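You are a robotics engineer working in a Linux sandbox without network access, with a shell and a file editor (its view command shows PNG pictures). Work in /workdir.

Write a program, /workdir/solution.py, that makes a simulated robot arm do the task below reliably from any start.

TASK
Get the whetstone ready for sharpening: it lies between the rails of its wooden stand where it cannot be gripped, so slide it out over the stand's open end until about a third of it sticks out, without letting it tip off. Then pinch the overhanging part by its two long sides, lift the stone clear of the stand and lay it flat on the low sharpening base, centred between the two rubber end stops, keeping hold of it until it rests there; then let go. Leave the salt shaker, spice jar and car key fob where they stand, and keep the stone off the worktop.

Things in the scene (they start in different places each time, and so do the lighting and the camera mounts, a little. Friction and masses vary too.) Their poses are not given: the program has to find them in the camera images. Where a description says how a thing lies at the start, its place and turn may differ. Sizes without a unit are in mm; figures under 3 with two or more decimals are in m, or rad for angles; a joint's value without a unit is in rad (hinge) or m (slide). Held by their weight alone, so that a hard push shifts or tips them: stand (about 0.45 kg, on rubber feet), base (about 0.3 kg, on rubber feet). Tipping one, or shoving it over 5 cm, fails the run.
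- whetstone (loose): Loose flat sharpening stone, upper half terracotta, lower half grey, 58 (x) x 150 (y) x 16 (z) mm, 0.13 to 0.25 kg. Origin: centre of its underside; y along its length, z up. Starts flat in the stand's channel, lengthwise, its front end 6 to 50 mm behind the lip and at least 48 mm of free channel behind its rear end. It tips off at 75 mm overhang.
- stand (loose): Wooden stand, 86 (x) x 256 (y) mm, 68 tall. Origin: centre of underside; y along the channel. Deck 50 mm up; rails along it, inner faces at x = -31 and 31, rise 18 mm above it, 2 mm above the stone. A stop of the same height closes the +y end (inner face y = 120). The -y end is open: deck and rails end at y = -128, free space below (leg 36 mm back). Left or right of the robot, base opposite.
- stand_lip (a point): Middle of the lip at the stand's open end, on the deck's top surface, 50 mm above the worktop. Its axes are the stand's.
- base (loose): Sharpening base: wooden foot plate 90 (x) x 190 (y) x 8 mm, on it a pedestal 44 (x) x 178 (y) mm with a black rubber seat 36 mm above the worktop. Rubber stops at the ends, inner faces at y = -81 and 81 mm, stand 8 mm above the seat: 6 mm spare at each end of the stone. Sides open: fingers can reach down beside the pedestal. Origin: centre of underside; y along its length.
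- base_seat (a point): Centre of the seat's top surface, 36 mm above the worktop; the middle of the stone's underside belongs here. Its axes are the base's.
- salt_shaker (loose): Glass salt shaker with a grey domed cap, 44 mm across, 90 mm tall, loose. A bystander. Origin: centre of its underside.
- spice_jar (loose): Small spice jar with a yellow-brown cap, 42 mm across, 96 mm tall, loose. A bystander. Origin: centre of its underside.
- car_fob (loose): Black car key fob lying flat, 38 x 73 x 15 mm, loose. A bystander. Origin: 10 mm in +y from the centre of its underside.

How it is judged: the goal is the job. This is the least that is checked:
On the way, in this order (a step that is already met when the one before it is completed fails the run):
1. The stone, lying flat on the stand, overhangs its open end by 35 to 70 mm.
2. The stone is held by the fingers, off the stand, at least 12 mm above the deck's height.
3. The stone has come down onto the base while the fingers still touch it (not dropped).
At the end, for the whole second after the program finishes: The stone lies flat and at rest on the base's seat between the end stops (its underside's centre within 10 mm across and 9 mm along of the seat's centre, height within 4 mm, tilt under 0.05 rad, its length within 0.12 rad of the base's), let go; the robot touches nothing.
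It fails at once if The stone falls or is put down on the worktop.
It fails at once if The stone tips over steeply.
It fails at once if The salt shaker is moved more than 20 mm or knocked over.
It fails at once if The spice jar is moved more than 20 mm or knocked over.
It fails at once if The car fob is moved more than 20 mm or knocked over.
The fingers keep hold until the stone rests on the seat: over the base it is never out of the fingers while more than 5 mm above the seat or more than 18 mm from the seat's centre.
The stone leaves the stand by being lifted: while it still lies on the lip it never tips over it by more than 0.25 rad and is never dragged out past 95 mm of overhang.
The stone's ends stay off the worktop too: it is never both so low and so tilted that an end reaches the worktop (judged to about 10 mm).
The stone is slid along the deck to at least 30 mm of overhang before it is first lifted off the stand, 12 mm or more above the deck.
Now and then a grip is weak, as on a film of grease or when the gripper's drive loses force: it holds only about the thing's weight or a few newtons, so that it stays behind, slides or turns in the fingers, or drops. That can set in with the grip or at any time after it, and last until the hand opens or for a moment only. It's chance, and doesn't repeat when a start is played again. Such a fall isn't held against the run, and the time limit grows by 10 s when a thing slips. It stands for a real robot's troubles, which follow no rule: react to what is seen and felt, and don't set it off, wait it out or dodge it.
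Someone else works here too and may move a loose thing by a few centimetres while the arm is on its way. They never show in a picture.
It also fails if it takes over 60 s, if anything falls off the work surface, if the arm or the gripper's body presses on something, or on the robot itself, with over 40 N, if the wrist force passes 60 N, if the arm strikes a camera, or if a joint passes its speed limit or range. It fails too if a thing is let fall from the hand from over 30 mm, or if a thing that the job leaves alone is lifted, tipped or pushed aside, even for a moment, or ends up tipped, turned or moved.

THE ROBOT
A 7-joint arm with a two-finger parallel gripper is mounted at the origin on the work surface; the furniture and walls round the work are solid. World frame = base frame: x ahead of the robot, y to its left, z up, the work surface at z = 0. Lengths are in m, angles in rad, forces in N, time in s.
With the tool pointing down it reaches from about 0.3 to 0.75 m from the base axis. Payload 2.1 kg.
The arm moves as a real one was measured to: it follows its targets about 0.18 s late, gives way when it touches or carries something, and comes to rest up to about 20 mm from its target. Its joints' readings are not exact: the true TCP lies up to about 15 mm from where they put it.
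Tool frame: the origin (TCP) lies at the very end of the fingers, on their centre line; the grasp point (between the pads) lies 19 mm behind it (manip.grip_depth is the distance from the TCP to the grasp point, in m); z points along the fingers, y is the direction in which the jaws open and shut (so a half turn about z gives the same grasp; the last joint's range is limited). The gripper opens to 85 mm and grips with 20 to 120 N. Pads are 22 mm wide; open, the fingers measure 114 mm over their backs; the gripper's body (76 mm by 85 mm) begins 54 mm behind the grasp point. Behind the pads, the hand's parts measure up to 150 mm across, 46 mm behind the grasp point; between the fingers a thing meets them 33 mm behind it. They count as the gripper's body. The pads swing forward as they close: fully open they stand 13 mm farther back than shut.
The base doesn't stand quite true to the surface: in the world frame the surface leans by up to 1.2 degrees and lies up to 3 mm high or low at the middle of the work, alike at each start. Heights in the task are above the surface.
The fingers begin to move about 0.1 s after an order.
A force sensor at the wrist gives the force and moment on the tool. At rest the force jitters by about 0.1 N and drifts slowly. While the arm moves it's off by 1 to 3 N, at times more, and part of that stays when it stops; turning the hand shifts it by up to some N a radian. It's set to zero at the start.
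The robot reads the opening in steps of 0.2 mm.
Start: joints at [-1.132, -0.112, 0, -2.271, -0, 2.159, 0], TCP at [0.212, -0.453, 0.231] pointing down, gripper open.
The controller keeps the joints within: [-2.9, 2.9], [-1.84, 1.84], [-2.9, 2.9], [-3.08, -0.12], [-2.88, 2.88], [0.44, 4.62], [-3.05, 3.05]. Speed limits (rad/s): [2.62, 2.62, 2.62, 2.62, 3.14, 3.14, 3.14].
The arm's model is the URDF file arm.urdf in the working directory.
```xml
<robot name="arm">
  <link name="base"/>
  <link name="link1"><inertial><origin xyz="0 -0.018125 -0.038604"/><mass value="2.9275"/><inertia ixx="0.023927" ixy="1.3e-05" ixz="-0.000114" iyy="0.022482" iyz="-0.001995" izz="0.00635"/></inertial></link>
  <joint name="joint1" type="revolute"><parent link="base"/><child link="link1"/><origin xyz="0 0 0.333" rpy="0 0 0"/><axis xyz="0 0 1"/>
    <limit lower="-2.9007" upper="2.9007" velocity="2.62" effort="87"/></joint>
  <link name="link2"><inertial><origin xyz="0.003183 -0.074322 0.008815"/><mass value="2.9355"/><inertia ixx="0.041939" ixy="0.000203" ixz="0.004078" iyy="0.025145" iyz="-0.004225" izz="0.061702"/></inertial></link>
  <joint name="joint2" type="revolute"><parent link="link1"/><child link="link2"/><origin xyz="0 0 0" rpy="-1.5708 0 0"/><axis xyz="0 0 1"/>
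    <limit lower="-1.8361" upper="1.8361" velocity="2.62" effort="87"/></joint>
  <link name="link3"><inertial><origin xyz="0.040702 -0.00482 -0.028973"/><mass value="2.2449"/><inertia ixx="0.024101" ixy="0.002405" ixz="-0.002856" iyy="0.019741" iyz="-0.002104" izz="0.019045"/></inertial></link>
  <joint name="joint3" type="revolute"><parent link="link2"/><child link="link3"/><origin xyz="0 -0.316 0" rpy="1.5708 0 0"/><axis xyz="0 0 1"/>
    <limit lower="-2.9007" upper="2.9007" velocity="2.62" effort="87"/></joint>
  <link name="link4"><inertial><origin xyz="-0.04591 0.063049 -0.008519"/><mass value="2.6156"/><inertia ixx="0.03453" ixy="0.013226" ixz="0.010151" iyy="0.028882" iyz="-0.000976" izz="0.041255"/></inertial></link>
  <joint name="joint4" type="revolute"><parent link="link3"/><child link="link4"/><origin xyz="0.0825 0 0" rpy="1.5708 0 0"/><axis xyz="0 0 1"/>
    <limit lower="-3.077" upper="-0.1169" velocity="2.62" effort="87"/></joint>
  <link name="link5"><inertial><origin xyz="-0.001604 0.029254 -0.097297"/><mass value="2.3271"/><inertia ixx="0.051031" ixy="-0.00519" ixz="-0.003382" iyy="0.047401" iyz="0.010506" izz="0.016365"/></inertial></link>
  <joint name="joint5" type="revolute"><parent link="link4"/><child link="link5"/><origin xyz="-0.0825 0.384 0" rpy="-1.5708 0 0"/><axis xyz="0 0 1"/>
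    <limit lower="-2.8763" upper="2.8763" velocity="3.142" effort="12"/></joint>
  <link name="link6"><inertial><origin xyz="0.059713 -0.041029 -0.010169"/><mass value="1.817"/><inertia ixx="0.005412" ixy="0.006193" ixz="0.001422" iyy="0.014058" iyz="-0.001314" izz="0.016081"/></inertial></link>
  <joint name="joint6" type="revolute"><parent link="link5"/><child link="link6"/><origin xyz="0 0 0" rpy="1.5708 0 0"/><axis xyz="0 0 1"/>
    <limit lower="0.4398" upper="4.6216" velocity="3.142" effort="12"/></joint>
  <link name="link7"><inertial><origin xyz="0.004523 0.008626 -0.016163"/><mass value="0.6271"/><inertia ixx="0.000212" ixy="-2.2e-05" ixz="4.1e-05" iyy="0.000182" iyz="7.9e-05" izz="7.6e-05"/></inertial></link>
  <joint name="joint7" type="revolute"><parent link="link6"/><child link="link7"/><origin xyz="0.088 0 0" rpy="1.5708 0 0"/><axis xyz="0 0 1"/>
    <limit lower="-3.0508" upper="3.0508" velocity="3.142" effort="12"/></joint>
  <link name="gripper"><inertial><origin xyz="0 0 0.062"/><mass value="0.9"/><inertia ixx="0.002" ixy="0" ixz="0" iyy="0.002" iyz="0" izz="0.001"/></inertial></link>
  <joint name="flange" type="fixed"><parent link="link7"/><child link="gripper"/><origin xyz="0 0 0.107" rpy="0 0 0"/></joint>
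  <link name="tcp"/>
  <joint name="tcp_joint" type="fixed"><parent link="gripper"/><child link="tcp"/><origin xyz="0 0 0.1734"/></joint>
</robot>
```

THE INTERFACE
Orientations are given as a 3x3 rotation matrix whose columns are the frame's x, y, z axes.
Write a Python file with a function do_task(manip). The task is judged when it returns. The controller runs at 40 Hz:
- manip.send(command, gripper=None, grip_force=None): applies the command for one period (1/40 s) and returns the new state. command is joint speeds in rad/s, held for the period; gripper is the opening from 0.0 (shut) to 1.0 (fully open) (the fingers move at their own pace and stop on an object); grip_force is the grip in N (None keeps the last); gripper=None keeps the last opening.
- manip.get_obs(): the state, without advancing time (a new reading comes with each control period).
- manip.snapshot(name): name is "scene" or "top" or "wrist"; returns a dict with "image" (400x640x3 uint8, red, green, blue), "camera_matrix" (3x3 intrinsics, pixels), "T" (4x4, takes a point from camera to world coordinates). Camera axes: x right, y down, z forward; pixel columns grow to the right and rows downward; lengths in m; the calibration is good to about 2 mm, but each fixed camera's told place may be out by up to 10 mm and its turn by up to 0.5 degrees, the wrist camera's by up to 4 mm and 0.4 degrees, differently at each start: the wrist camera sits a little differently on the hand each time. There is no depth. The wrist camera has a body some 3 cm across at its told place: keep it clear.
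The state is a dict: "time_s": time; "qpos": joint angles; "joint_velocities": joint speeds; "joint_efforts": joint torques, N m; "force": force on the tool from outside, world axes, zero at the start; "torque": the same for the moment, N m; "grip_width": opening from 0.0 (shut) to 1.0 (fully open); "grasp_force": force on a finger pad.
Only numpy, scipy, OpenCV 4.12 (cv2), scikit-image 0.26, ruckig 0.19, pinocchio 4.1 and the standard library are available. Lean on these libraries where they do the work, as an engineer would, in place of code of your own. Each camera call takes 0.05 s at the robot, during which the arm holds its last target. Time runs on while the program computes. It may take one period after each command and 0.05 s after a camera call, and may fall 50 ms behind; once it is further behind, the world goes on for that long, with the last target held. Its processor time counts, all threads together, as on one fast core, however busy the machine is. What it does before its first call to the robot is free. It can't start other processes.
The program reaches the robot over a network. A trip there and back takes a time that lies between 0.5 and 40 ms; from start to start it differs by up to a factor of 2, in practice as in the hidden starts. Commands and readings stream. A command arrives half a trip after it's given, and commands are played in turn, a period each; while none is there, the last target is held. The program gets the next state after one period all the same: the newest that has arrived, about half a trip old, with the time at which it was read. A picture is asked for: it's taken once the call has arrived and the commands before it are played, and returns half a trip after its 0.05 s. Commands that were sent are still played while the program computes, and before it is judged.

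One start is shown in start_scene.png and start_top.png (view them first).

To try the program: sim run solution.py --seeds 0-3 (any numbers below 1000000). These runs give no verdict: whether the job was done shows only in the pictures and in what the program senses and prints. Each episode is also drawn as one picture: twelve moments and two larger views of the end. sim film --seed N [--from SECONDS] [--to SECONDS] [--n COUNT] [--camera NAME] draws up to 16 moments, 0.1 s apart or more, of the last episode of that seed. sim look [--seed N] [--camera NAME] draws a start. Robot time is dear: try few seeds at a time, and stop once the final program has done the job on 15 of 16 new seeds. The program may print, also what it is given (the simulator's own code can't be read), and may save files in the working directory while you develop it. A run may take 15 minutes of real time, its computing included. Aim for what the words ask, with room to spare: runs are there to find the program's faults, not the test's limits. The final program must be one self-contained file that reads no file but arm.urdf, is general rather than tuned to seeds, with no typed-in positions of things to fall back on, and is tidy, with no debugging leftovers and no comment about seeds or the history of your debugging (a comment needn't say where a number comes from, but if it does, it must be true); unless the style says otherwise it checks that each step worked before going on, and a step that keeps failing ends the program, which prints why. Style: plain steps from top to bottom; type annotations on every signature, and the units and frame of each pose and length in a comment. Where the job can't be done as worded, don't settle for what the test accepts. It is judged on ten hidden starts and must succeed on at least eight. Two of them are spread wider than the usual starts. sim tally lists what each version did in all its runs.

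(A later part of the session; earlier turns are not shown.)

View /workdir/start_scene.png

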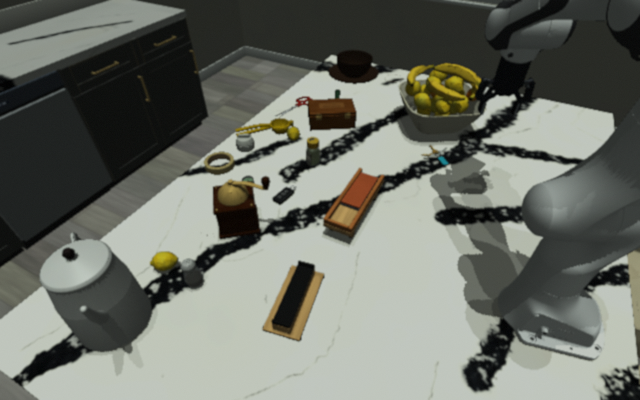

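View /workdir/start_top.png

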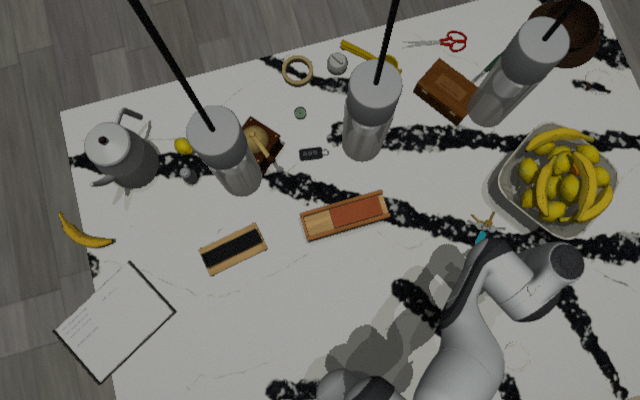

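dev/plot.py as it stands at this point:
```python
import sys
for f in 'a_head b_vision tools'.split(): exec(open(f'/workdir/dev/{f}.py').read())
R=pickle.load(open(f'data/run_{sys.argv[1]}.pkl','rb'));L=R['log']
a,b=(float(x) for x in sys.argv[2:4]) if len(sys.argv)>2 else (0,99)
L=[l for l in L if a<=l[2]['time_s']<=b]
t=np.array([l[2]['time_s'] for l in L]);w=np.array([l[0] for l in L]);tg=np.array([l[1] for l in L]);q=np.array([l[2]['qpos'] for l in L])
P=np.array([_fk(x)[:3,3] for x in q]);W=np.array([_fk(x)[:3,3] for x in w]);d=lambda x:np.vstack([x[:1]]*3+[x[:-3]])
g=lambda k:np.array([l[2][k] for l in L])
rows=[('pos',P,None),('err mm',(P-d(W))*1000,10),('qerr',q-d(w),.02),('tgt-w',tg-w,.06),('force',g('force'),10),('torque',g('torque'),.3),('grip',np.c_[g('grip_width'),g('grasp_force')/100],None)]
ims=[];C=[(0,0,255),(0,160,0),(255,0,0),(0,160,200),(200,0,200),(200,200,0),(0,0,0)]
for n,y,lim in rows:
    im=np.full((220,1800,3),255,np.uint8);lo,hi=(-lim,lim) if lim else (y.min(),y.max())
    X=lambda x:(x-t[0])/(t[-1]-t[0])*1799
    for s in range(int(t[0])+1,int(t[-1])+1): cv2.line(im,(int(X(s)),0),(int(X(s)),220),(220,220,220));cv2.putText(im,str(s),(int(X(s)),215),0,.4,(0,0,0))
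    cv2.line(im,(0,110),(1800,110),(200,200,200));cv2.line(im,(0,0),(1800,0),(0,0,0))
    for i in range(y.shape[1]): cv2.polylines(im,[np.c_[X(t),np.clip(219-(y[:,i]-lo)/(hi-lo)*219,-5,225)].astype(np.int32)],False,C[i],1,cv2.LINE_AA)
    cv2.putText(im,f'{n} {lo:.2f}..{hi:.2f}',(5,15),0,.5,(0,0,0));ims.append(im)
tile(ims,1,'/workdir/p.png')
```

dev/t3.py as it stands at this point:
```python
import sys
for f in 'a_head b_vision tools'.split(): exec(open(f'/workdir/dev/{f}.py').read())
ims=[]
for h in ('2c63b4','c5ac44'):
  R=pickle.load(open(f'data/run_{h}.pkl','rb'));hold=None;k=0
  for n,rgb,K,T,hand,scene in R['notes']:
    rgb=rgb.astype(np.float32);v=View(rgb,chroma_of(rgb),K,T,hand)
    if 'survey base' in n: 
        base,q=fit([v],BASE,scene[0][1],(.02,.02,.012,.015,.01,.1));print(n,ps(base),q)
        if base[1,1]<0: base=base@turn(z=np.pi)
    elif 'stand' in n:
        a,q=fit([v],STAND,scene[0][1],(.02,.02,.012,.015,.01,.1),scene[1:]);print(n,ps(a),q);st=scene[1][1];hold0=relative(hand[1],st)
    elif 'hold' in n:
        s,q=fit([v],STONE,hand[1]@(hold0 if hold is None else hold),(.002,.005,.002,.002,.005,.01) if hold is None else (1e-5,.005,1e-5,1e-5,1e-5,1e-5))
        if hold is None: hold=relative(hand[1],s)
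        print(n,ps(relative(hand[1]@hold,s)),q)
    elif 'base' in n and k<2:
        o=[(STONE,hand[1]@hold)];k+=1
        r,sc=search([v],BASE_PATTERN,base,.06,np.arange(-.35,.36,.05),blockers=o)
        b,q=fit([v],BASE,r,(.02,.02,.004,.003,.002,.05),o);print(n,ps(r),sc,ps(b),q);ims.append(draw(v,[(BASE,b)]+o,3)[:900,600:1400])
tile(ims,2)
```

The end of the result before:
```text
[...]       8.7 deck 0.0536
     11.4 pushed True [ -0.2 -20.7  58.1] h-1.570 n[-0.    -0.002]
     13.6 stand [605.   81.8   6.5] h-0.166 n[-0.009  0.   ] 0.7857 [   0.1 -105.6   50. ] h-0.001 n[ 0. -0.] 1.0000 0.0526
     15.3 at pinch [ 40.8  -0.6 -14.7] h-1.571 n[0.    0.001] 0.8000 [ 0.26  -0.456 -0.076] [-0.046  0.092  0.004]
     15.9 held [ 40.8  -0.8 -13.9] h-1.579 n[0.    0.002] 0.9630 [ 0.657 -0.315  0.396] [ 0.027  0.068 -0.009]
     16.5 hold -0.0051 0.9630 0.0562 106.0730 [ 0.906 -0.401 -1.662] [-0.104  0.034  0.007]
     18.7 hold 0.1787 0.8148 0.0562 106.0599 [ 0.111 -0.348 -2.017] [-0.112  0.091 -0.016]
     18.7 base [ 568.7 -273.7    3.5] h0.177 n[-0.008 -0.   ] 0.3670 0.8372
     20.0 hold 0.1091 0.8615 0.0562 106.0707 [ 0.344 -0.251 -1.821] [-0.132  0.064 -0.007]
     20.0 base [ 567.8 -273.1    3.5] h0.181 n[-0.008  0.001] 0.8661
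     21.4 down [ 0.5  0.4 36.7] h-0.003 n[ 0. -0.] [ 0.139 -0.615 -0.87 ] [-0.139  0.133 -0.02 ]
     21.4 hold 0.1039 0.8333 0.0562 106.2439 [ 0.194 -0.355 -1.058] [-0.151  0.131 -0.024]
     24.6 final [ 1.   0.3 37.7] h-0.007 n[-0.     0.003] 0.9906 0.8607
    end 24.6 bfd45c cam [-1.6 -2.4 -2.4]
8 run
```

```bash
cd /workdir; sim film --seed 1 --from 4.4 --to 6 --n 6; python3 dev/plot.py 7cd9c2; cat > dev/t4.py <<'E'
for f in 'a_head b_vision tools'.split(): exec(open(f'/workdir/dev/{f}.py').read())
ims=[]
for h,ts in (('1e8c31',('5.7 stand','7.7 stand')),('f91649',('4.9 stand','6.9 stand','19.1 hold')),('f04783',('20.8 hold',))):
  R=pickle.load(open(f'data/run_{h}.pkl','rb'))
  for n,rgb,K,T,hand,scene in R['notes']:
    if n in ts:
        rgb=rgb.astype(np.float32);v=View(rgb,chroma_of(rgb),K,T,hand)
        ims.append(np.hstack([cv2.resize(draw(v,scene),(640,400),interpolation=cv2.INTER_AREA)]+[cv2.applyColorMap(np.clip((v.chroma[...,c]+0.1)*255,0,255).astype(np.uint8),cv2.COLORMAP_TURBO) for c in (0,1)]))
        print(n,v.chroma[20:320:25,345].round(2).tolist(),v.chroma[145,160:500:25].round(2).tolist())
tile(ims,1)
E
python3 dev/t4.py
```

View /workdir/m.png

View /workdir/p.png

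```text
picture: /workdir/pics/part_0_1.png
5.7 stand [[0.0, 0.009999999776482582], [0.0, 0.009999999776482582], [0.0, 0.0], [0.3100000023841858, 0.5099999904632568], [0.5699999928474426, 0.6700000166893005], [0.550000011920929, 0.6700000166893005], [0.5899999737739563, 0.6700000166893005], [0.05000000074505806, 0.0], [0.07999999821186066, 0.09000000357627869], [0.07000000029802322, 0.10000000149011612], [0.07000000029802322, 0.09000000357627869], [0.0, 0.0]] [[0.17000000178813934, 0.47999998927116394], [0.10999999940395355, 0.46000000834465027], [0.5299999713897705, 0.6700000166893005], [0.5600000023841858, 0.6700000166893005], [0.5799999833106995, 0.6700000166893005], [0.550000011920929, 0.6700000166893005], [0.5600000023841858, 0.6800000071525574], [0.5799999833106995, 0.6600000262260437], [0.5600000023841858, 0.6700000166893005], [0.28999999165534973, 0.4699999988079071], [0.28999999165534973, 0.4699999988079071], [0.28999999165534973, 0.4699999988079071], [0.4300000071525574, 0.5600000023841858], [0.07000000029802322, 0.10000000149011612]]
7.7 stand [[0.44999998807907104, 0.6700000166893005], [0.47999998927116394, 0.6499999761581421], [0.5699999928474426, 0.6600000262260437], [0.5899999737739563, 0.6499999761581421], [0.5299999713897705, 0.6800000071525574], [0.5699999928474426, 0.6600000262260437], [0.5299999713897705, 0.6700000166893005], [0.1899999976158142, 0.47999998927116394], [0.28999999165534973, 0.4699999988079071], [0.009999999776482582, 0.029999999329447746], [-0.03999999910593033, 0.029999999329447746], [-0.009999999776482582, -0.05000000074505806]] [[-0.0, 0.0], [0.0, 0.0], [0.0, 0.0], [-0.019999999552965164, -0.07000000029802322], [0.05999999865889549, 0.07000000029802322], [0.5099999904632568, 0.7599999904632568], [0.5799999833106995, 0.6700000166893005], [0.550000011920929, 0.6700000166893005], [0.5699999928474426, 0.6399999856948853], [0.5299999713897705, 0.6600000262260437], [0.5099999904632568, 0.7099999785423279], [0.0, 0.009999999776482582],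 [0.0, 0.009999999776482582], [0.0, 0.0]]
4.9 stand [[0.10000000149011612, 0.12999999523162842], [0.10000000149011612, 0.12999999523162842], [0.10000000149011612, 0.12999999523162842], [0.4399999976158142, 0.47999998927116394], [0.7200000286102295, 0.6000000238418579], [0.7300000190734863, 0.6000000238418579], [0.7200000286102295, 0.5699999928474426], [0.05000000074505806, 0.10999999940395355], [0.0, 0.07000000029802322], [0.0, 0.05999999865889549], [-0.0, 0.07000000029802322], [0.0, 0.0]] [[-0.0, -0.0], [0.5899999737739563, 0.6700000166893005], [0.7200000286102295, 0.5899999737739563], [0.7200000286102295, 0.5600000023841858], [0.7200000286102295, 0.5799999833106995], [0.7200000286102295, 0.5799999833106995], [0.7200000286102295, 0.5899999737739563], [0.7200000286102295, 0.5799999833106995], [0.6899999976158142, 0.5400000214576721], [0.3700000047683716, 0.49000000953674316], [0.3700000047683716, 0.5], [0.2800000011920929, 0.5299999713897705], [0.2800000011920929, 0.5199999809265137], [0.25999999046325684, 0.30000001192092896]]
6.9 stand [[0.5600000023841858, 0.6700000166893005], [0.550000011920929, 0.6600000262260437], [0.7200000286102295, 0.5699999928474426], [0.7200000286102295, 0.5799999833106995], [0.7099999785423279, 0.6100000143051147], [0.7099999785423279, 0.6299999952316284], [0.7200000286102295, 0.6100000143051147], [0.36000001430511475, 0.5199999809265137], [0.3700000047683716, 0.5099999904632568], [0.07000000029802322, 0.029999999329447746], [0.05000000074505806, 0.029999999329447746], [-0.0, -0.019999999552965164]] [[-0.0, 0.0], [0.0, 0.0], [0.0, -0.0], [0.0, -0.0], [0.09000000357627869, 0.12999999523162842], [0.550000011920929, 0.6800000071525574], [0.7099999785423279, 0.5600000023841858], [0.7099999785423279, 0.5899999737739563], [0.7200000286102295, 0.5899999737739563], [0.7099999785423279, 0.5899999737739563], [0.550000011920929, 0.6499999761581421], [0.10000000149011612, 0.12999999523162842], [0.10000000149011612, 0.12999999523162842], [0.0, 0.0]]
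19.1 hold [[0.0, -0.0], [0.10000000149011612, 0.03999999910593033], [0.07000000029802322, 0.029999999329447746], [0.07000000029802322, 0.05000000074505806], [0.05999999865889549, -0.019999999552965164], [0.009999999776482582, 0.05000000074505806], [0.7099999785423279, 0.5699999928474426], [0.7099999785423279, 0.5899999737739563], [0.7300000190734863, 0.6000000238418579], [0.7099999785423279, 0.6100000143051147], [0.7099999785423279, 0.5400000214576721], [0.699999988079071, 0.550000011920929]] [[0.0, 0.0], [-0.0, -0.0], [0.0, -0.0], [0.10000000149011612, 0.11999999731779099], [0.10000000149011612, 0.11999999731779099], [0.36000001430511475, 0.5099999904632568], [0.05000000074505806, 0.029999999329447746], [0.05000000074505806, 0.05000000074505806], [0.029999999329447746, 0.03999999910593033], [0.36000001430511475, 0.5099999904632568], [0.03999999910593033, 0.009999999776482582], [0.10000000149011612, 0.12999999523162842], [0.10000000149011612, 0.11999999731779099], [-0.0, 0.0]]
20.8 hold [[-0.0, 0.0], [-0.0, 0.0], [0.019999999552965164, 0.03999999910593033], [0.03999999910593033, 0.05000000074505806], [0.05000000074505806, 0.019999999552965164], [0.029999999329447746, 0.029999999329447746], [0.019999999552965164, 0.0], [0.3100000023841858, 0.11999999731779099], [0.6499999761581421, 0.4099999964237213], [0.6499999761581421, 0.46000000834465027], [0.6399999856948853, 0.4000000059604645], [0.6200000047683716, 0.4399999976158142]] [[-0.0, 0.0], [-0.0, 0.0], [-0.0, -0.0], [0.0, -0.0], [-0.0, 0.009999999776482582], [0.2199999988079071, 0.49000000953674316], [0.27000001072883606, 0.46000000834465027], [0.05000000074505806, 0.019999999552965164], [0.09000000357627869, 0.0], [0.2800000011920929, 0.4000000059604645], [0.07000000029802322, 0.07999999821186066], [0.05999999865889549, 0.05000000074505806], [0.019999999552965164, 0.03999999910593033], [0.019999999552965164, 0.03999999910593033]]
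```

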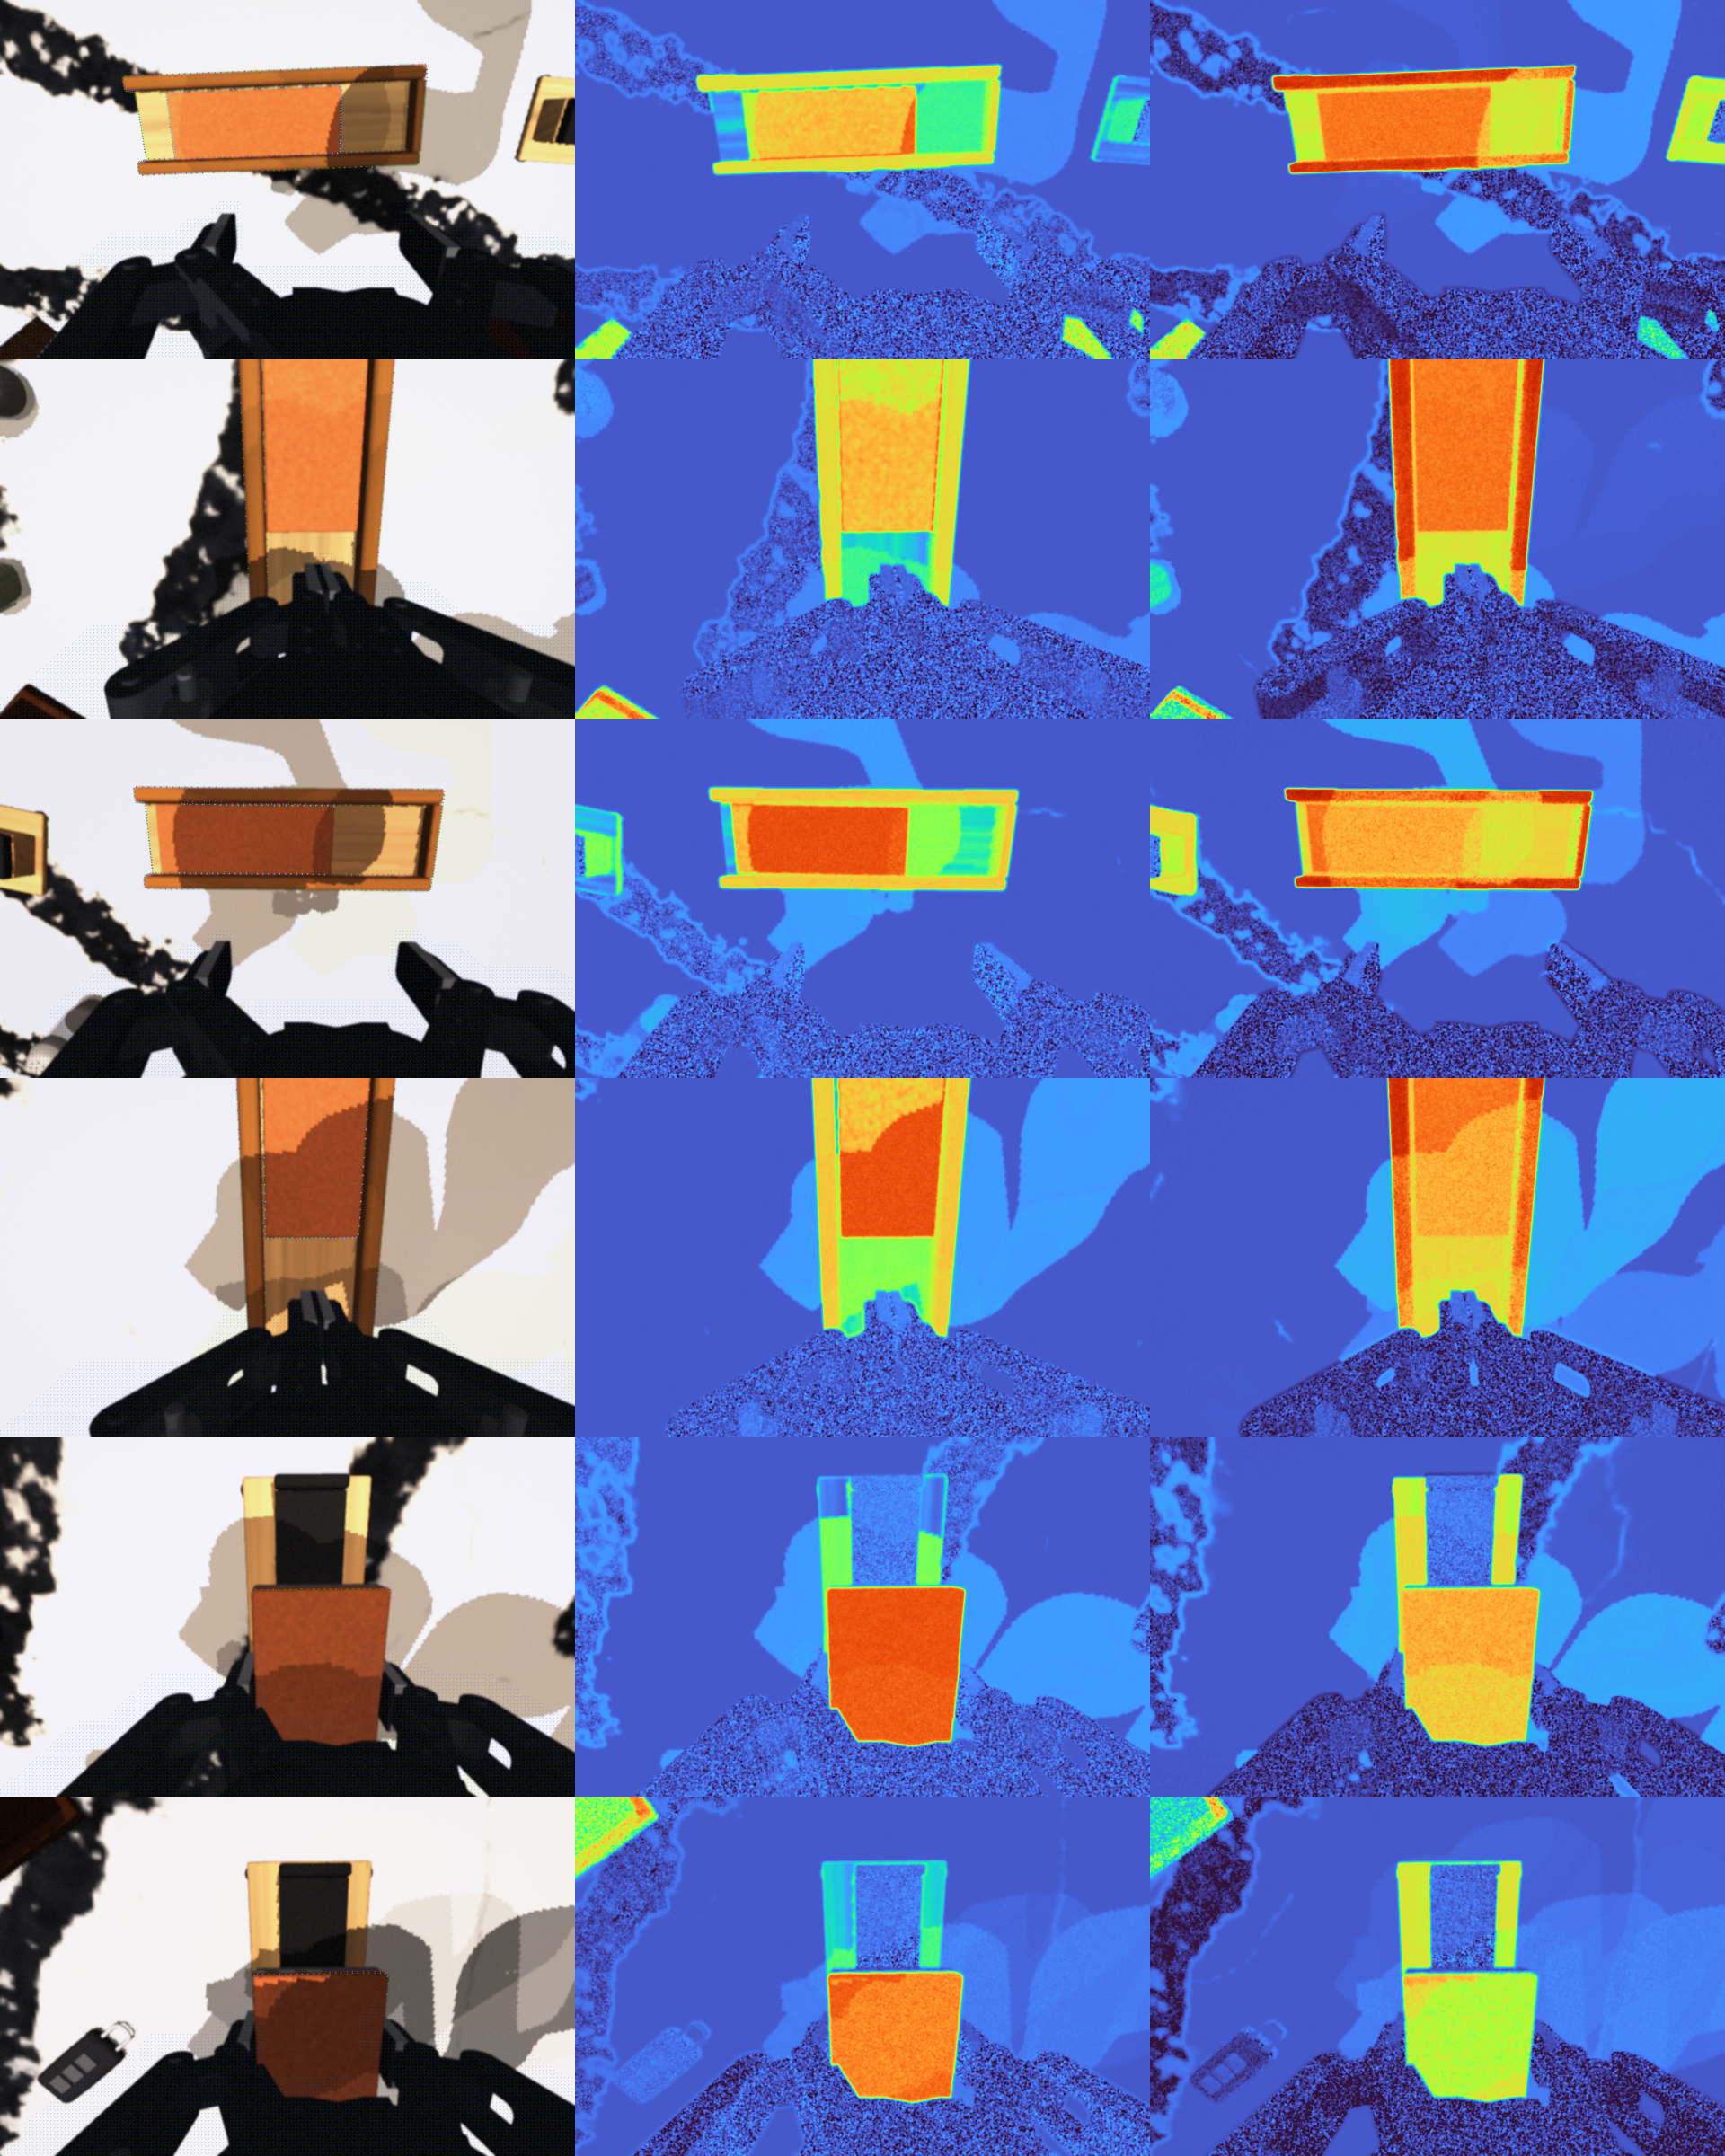

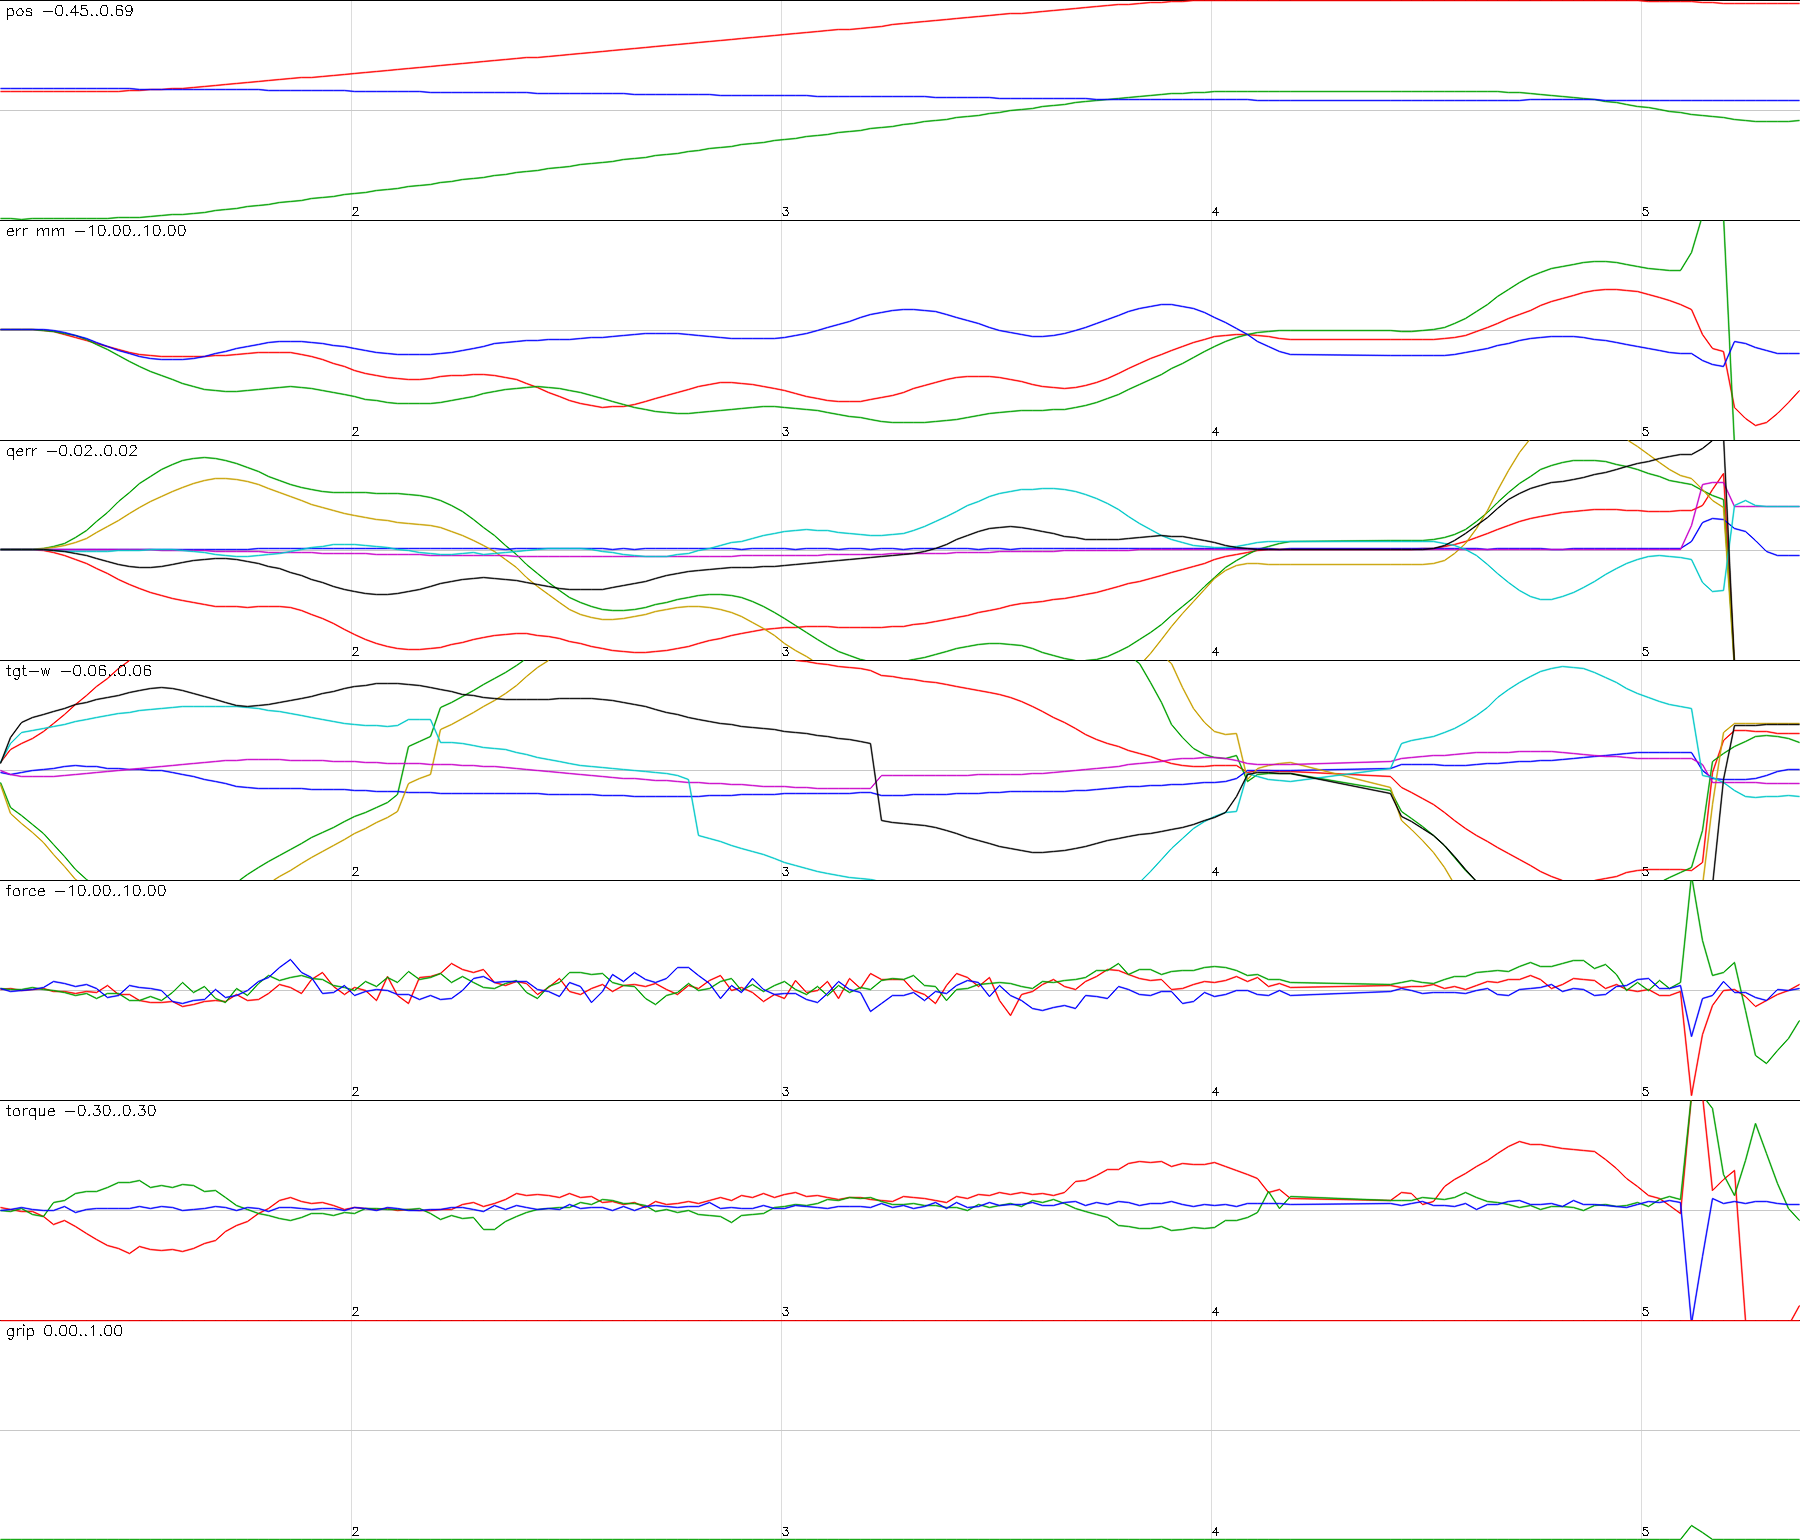

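View /workdir/pics/part_0_1.png

```bash
cd /workdir; cat > dev/t5.py <<'E'
for f in 'a_head b_vision tools'.split(): exec(open(f'/workdir/dev/{f}.py').read())
R=pickle.load(open('data/run_7cd9c2.pkl','rb'));R2=pickle.load(open('data/run_bfd45c.pkl','rb'))
print([ (round(l[2]['time_s'],2),_fk(l[2]['qpos'])[:3,3]) for l in R['log'] if 5.05<l[2]['time_s']<5.15])
ims=[]
for S in (R['snaps'][1:3]+R['snaps'][5:6],R2['snaps'][1:3]+R2['snaps'][6:7]):
  for s in S:
    v=mkview(s);im=cv2.resize(s['image'][...,::-1],None,fx=1,fy=1)
    for z,c in((0,(0,0,255)),(.17,(0,255,0))):
      for x in(.6,.7,.8):
        p=v.project(np.array([[x,y,z] for y in np.arange(-.3,.31,.1)]))
        for u in p: cv2.circle(im,tuple(np.clip(u,-999,999).astype(int)),2,c,-1)
    ims.append(im)
tile(ims,3)
E
python3 dev/t5.py
```

View /workdir/m.png

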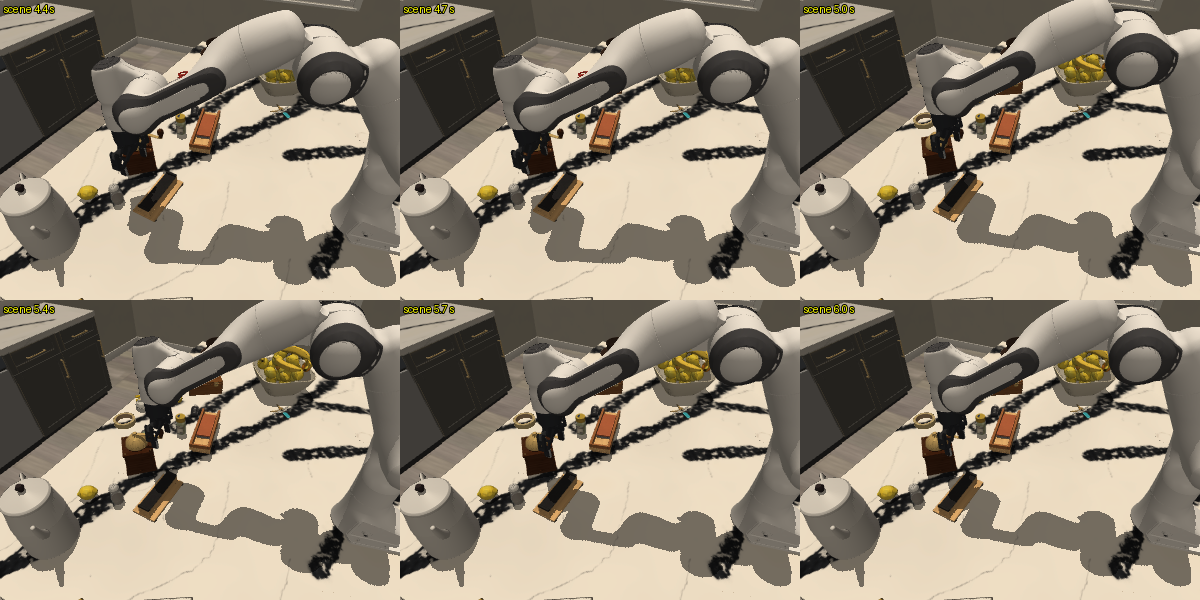

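```text
[(5.07, array([0.6829, 0.1101, 0.1679])), (5.09, array([0.6818, 0.1014, 0.1678])), (5.12, array([0.6806, 0.0944, 0.1678])), (5.14, array([0.6774, 0.0898, 0.1672]))]
```

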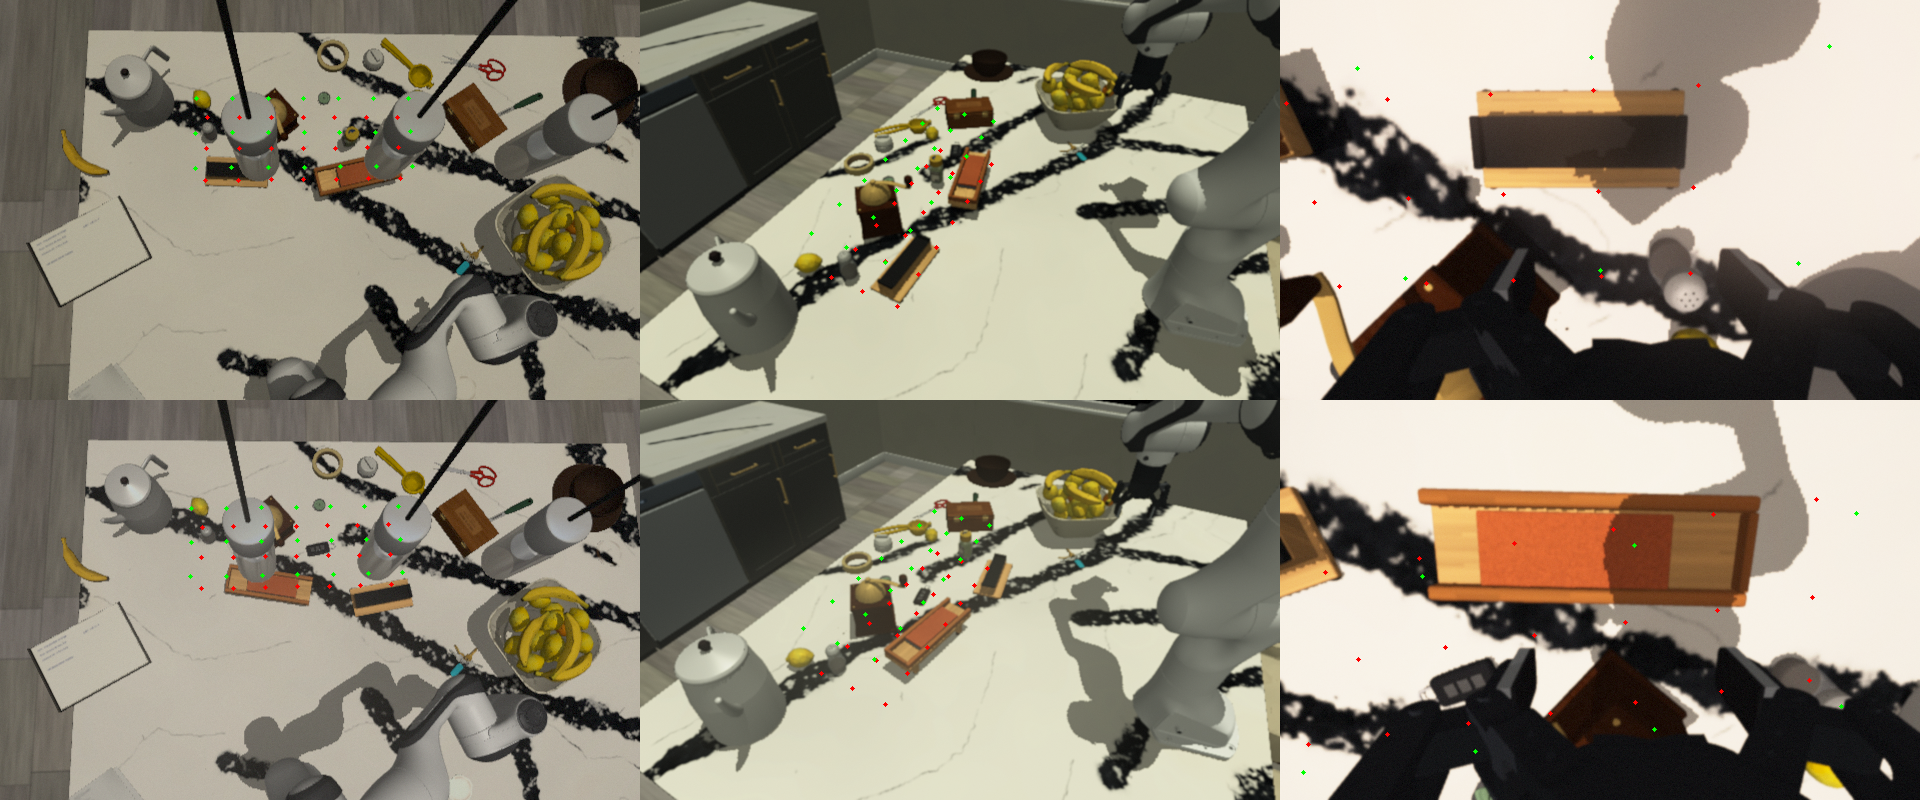

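```bash
cd /workdir; cat > dev/t6.py <<'E'
for f in 'a_head b_vision tools'.split(): exec(open(f'/workdir/dev/{f}.py').read())
ims=[]
for h,ts in (('f91649',('17.0 hold','19.1 hold')),('fd2ef8',('16.3 hold','19.8 base')),('27d4ea',('21.2 base','25.7 final'))):
  R=pickle.load(open(f'data/run_{h}.pkl','rb'))
  for n,rgb,K,T,hand,scene in R['notes']:
    if n in ts:
        rgb=rgb.astype(np.float32);v=View(rgb,chroma_of(rgb),K,T,hand);ims.append(draw(v,scene,3)[300:900,600:1400])
tile(ims,2)
E
python3 dev/t6.py
```

View /workdir/m.png

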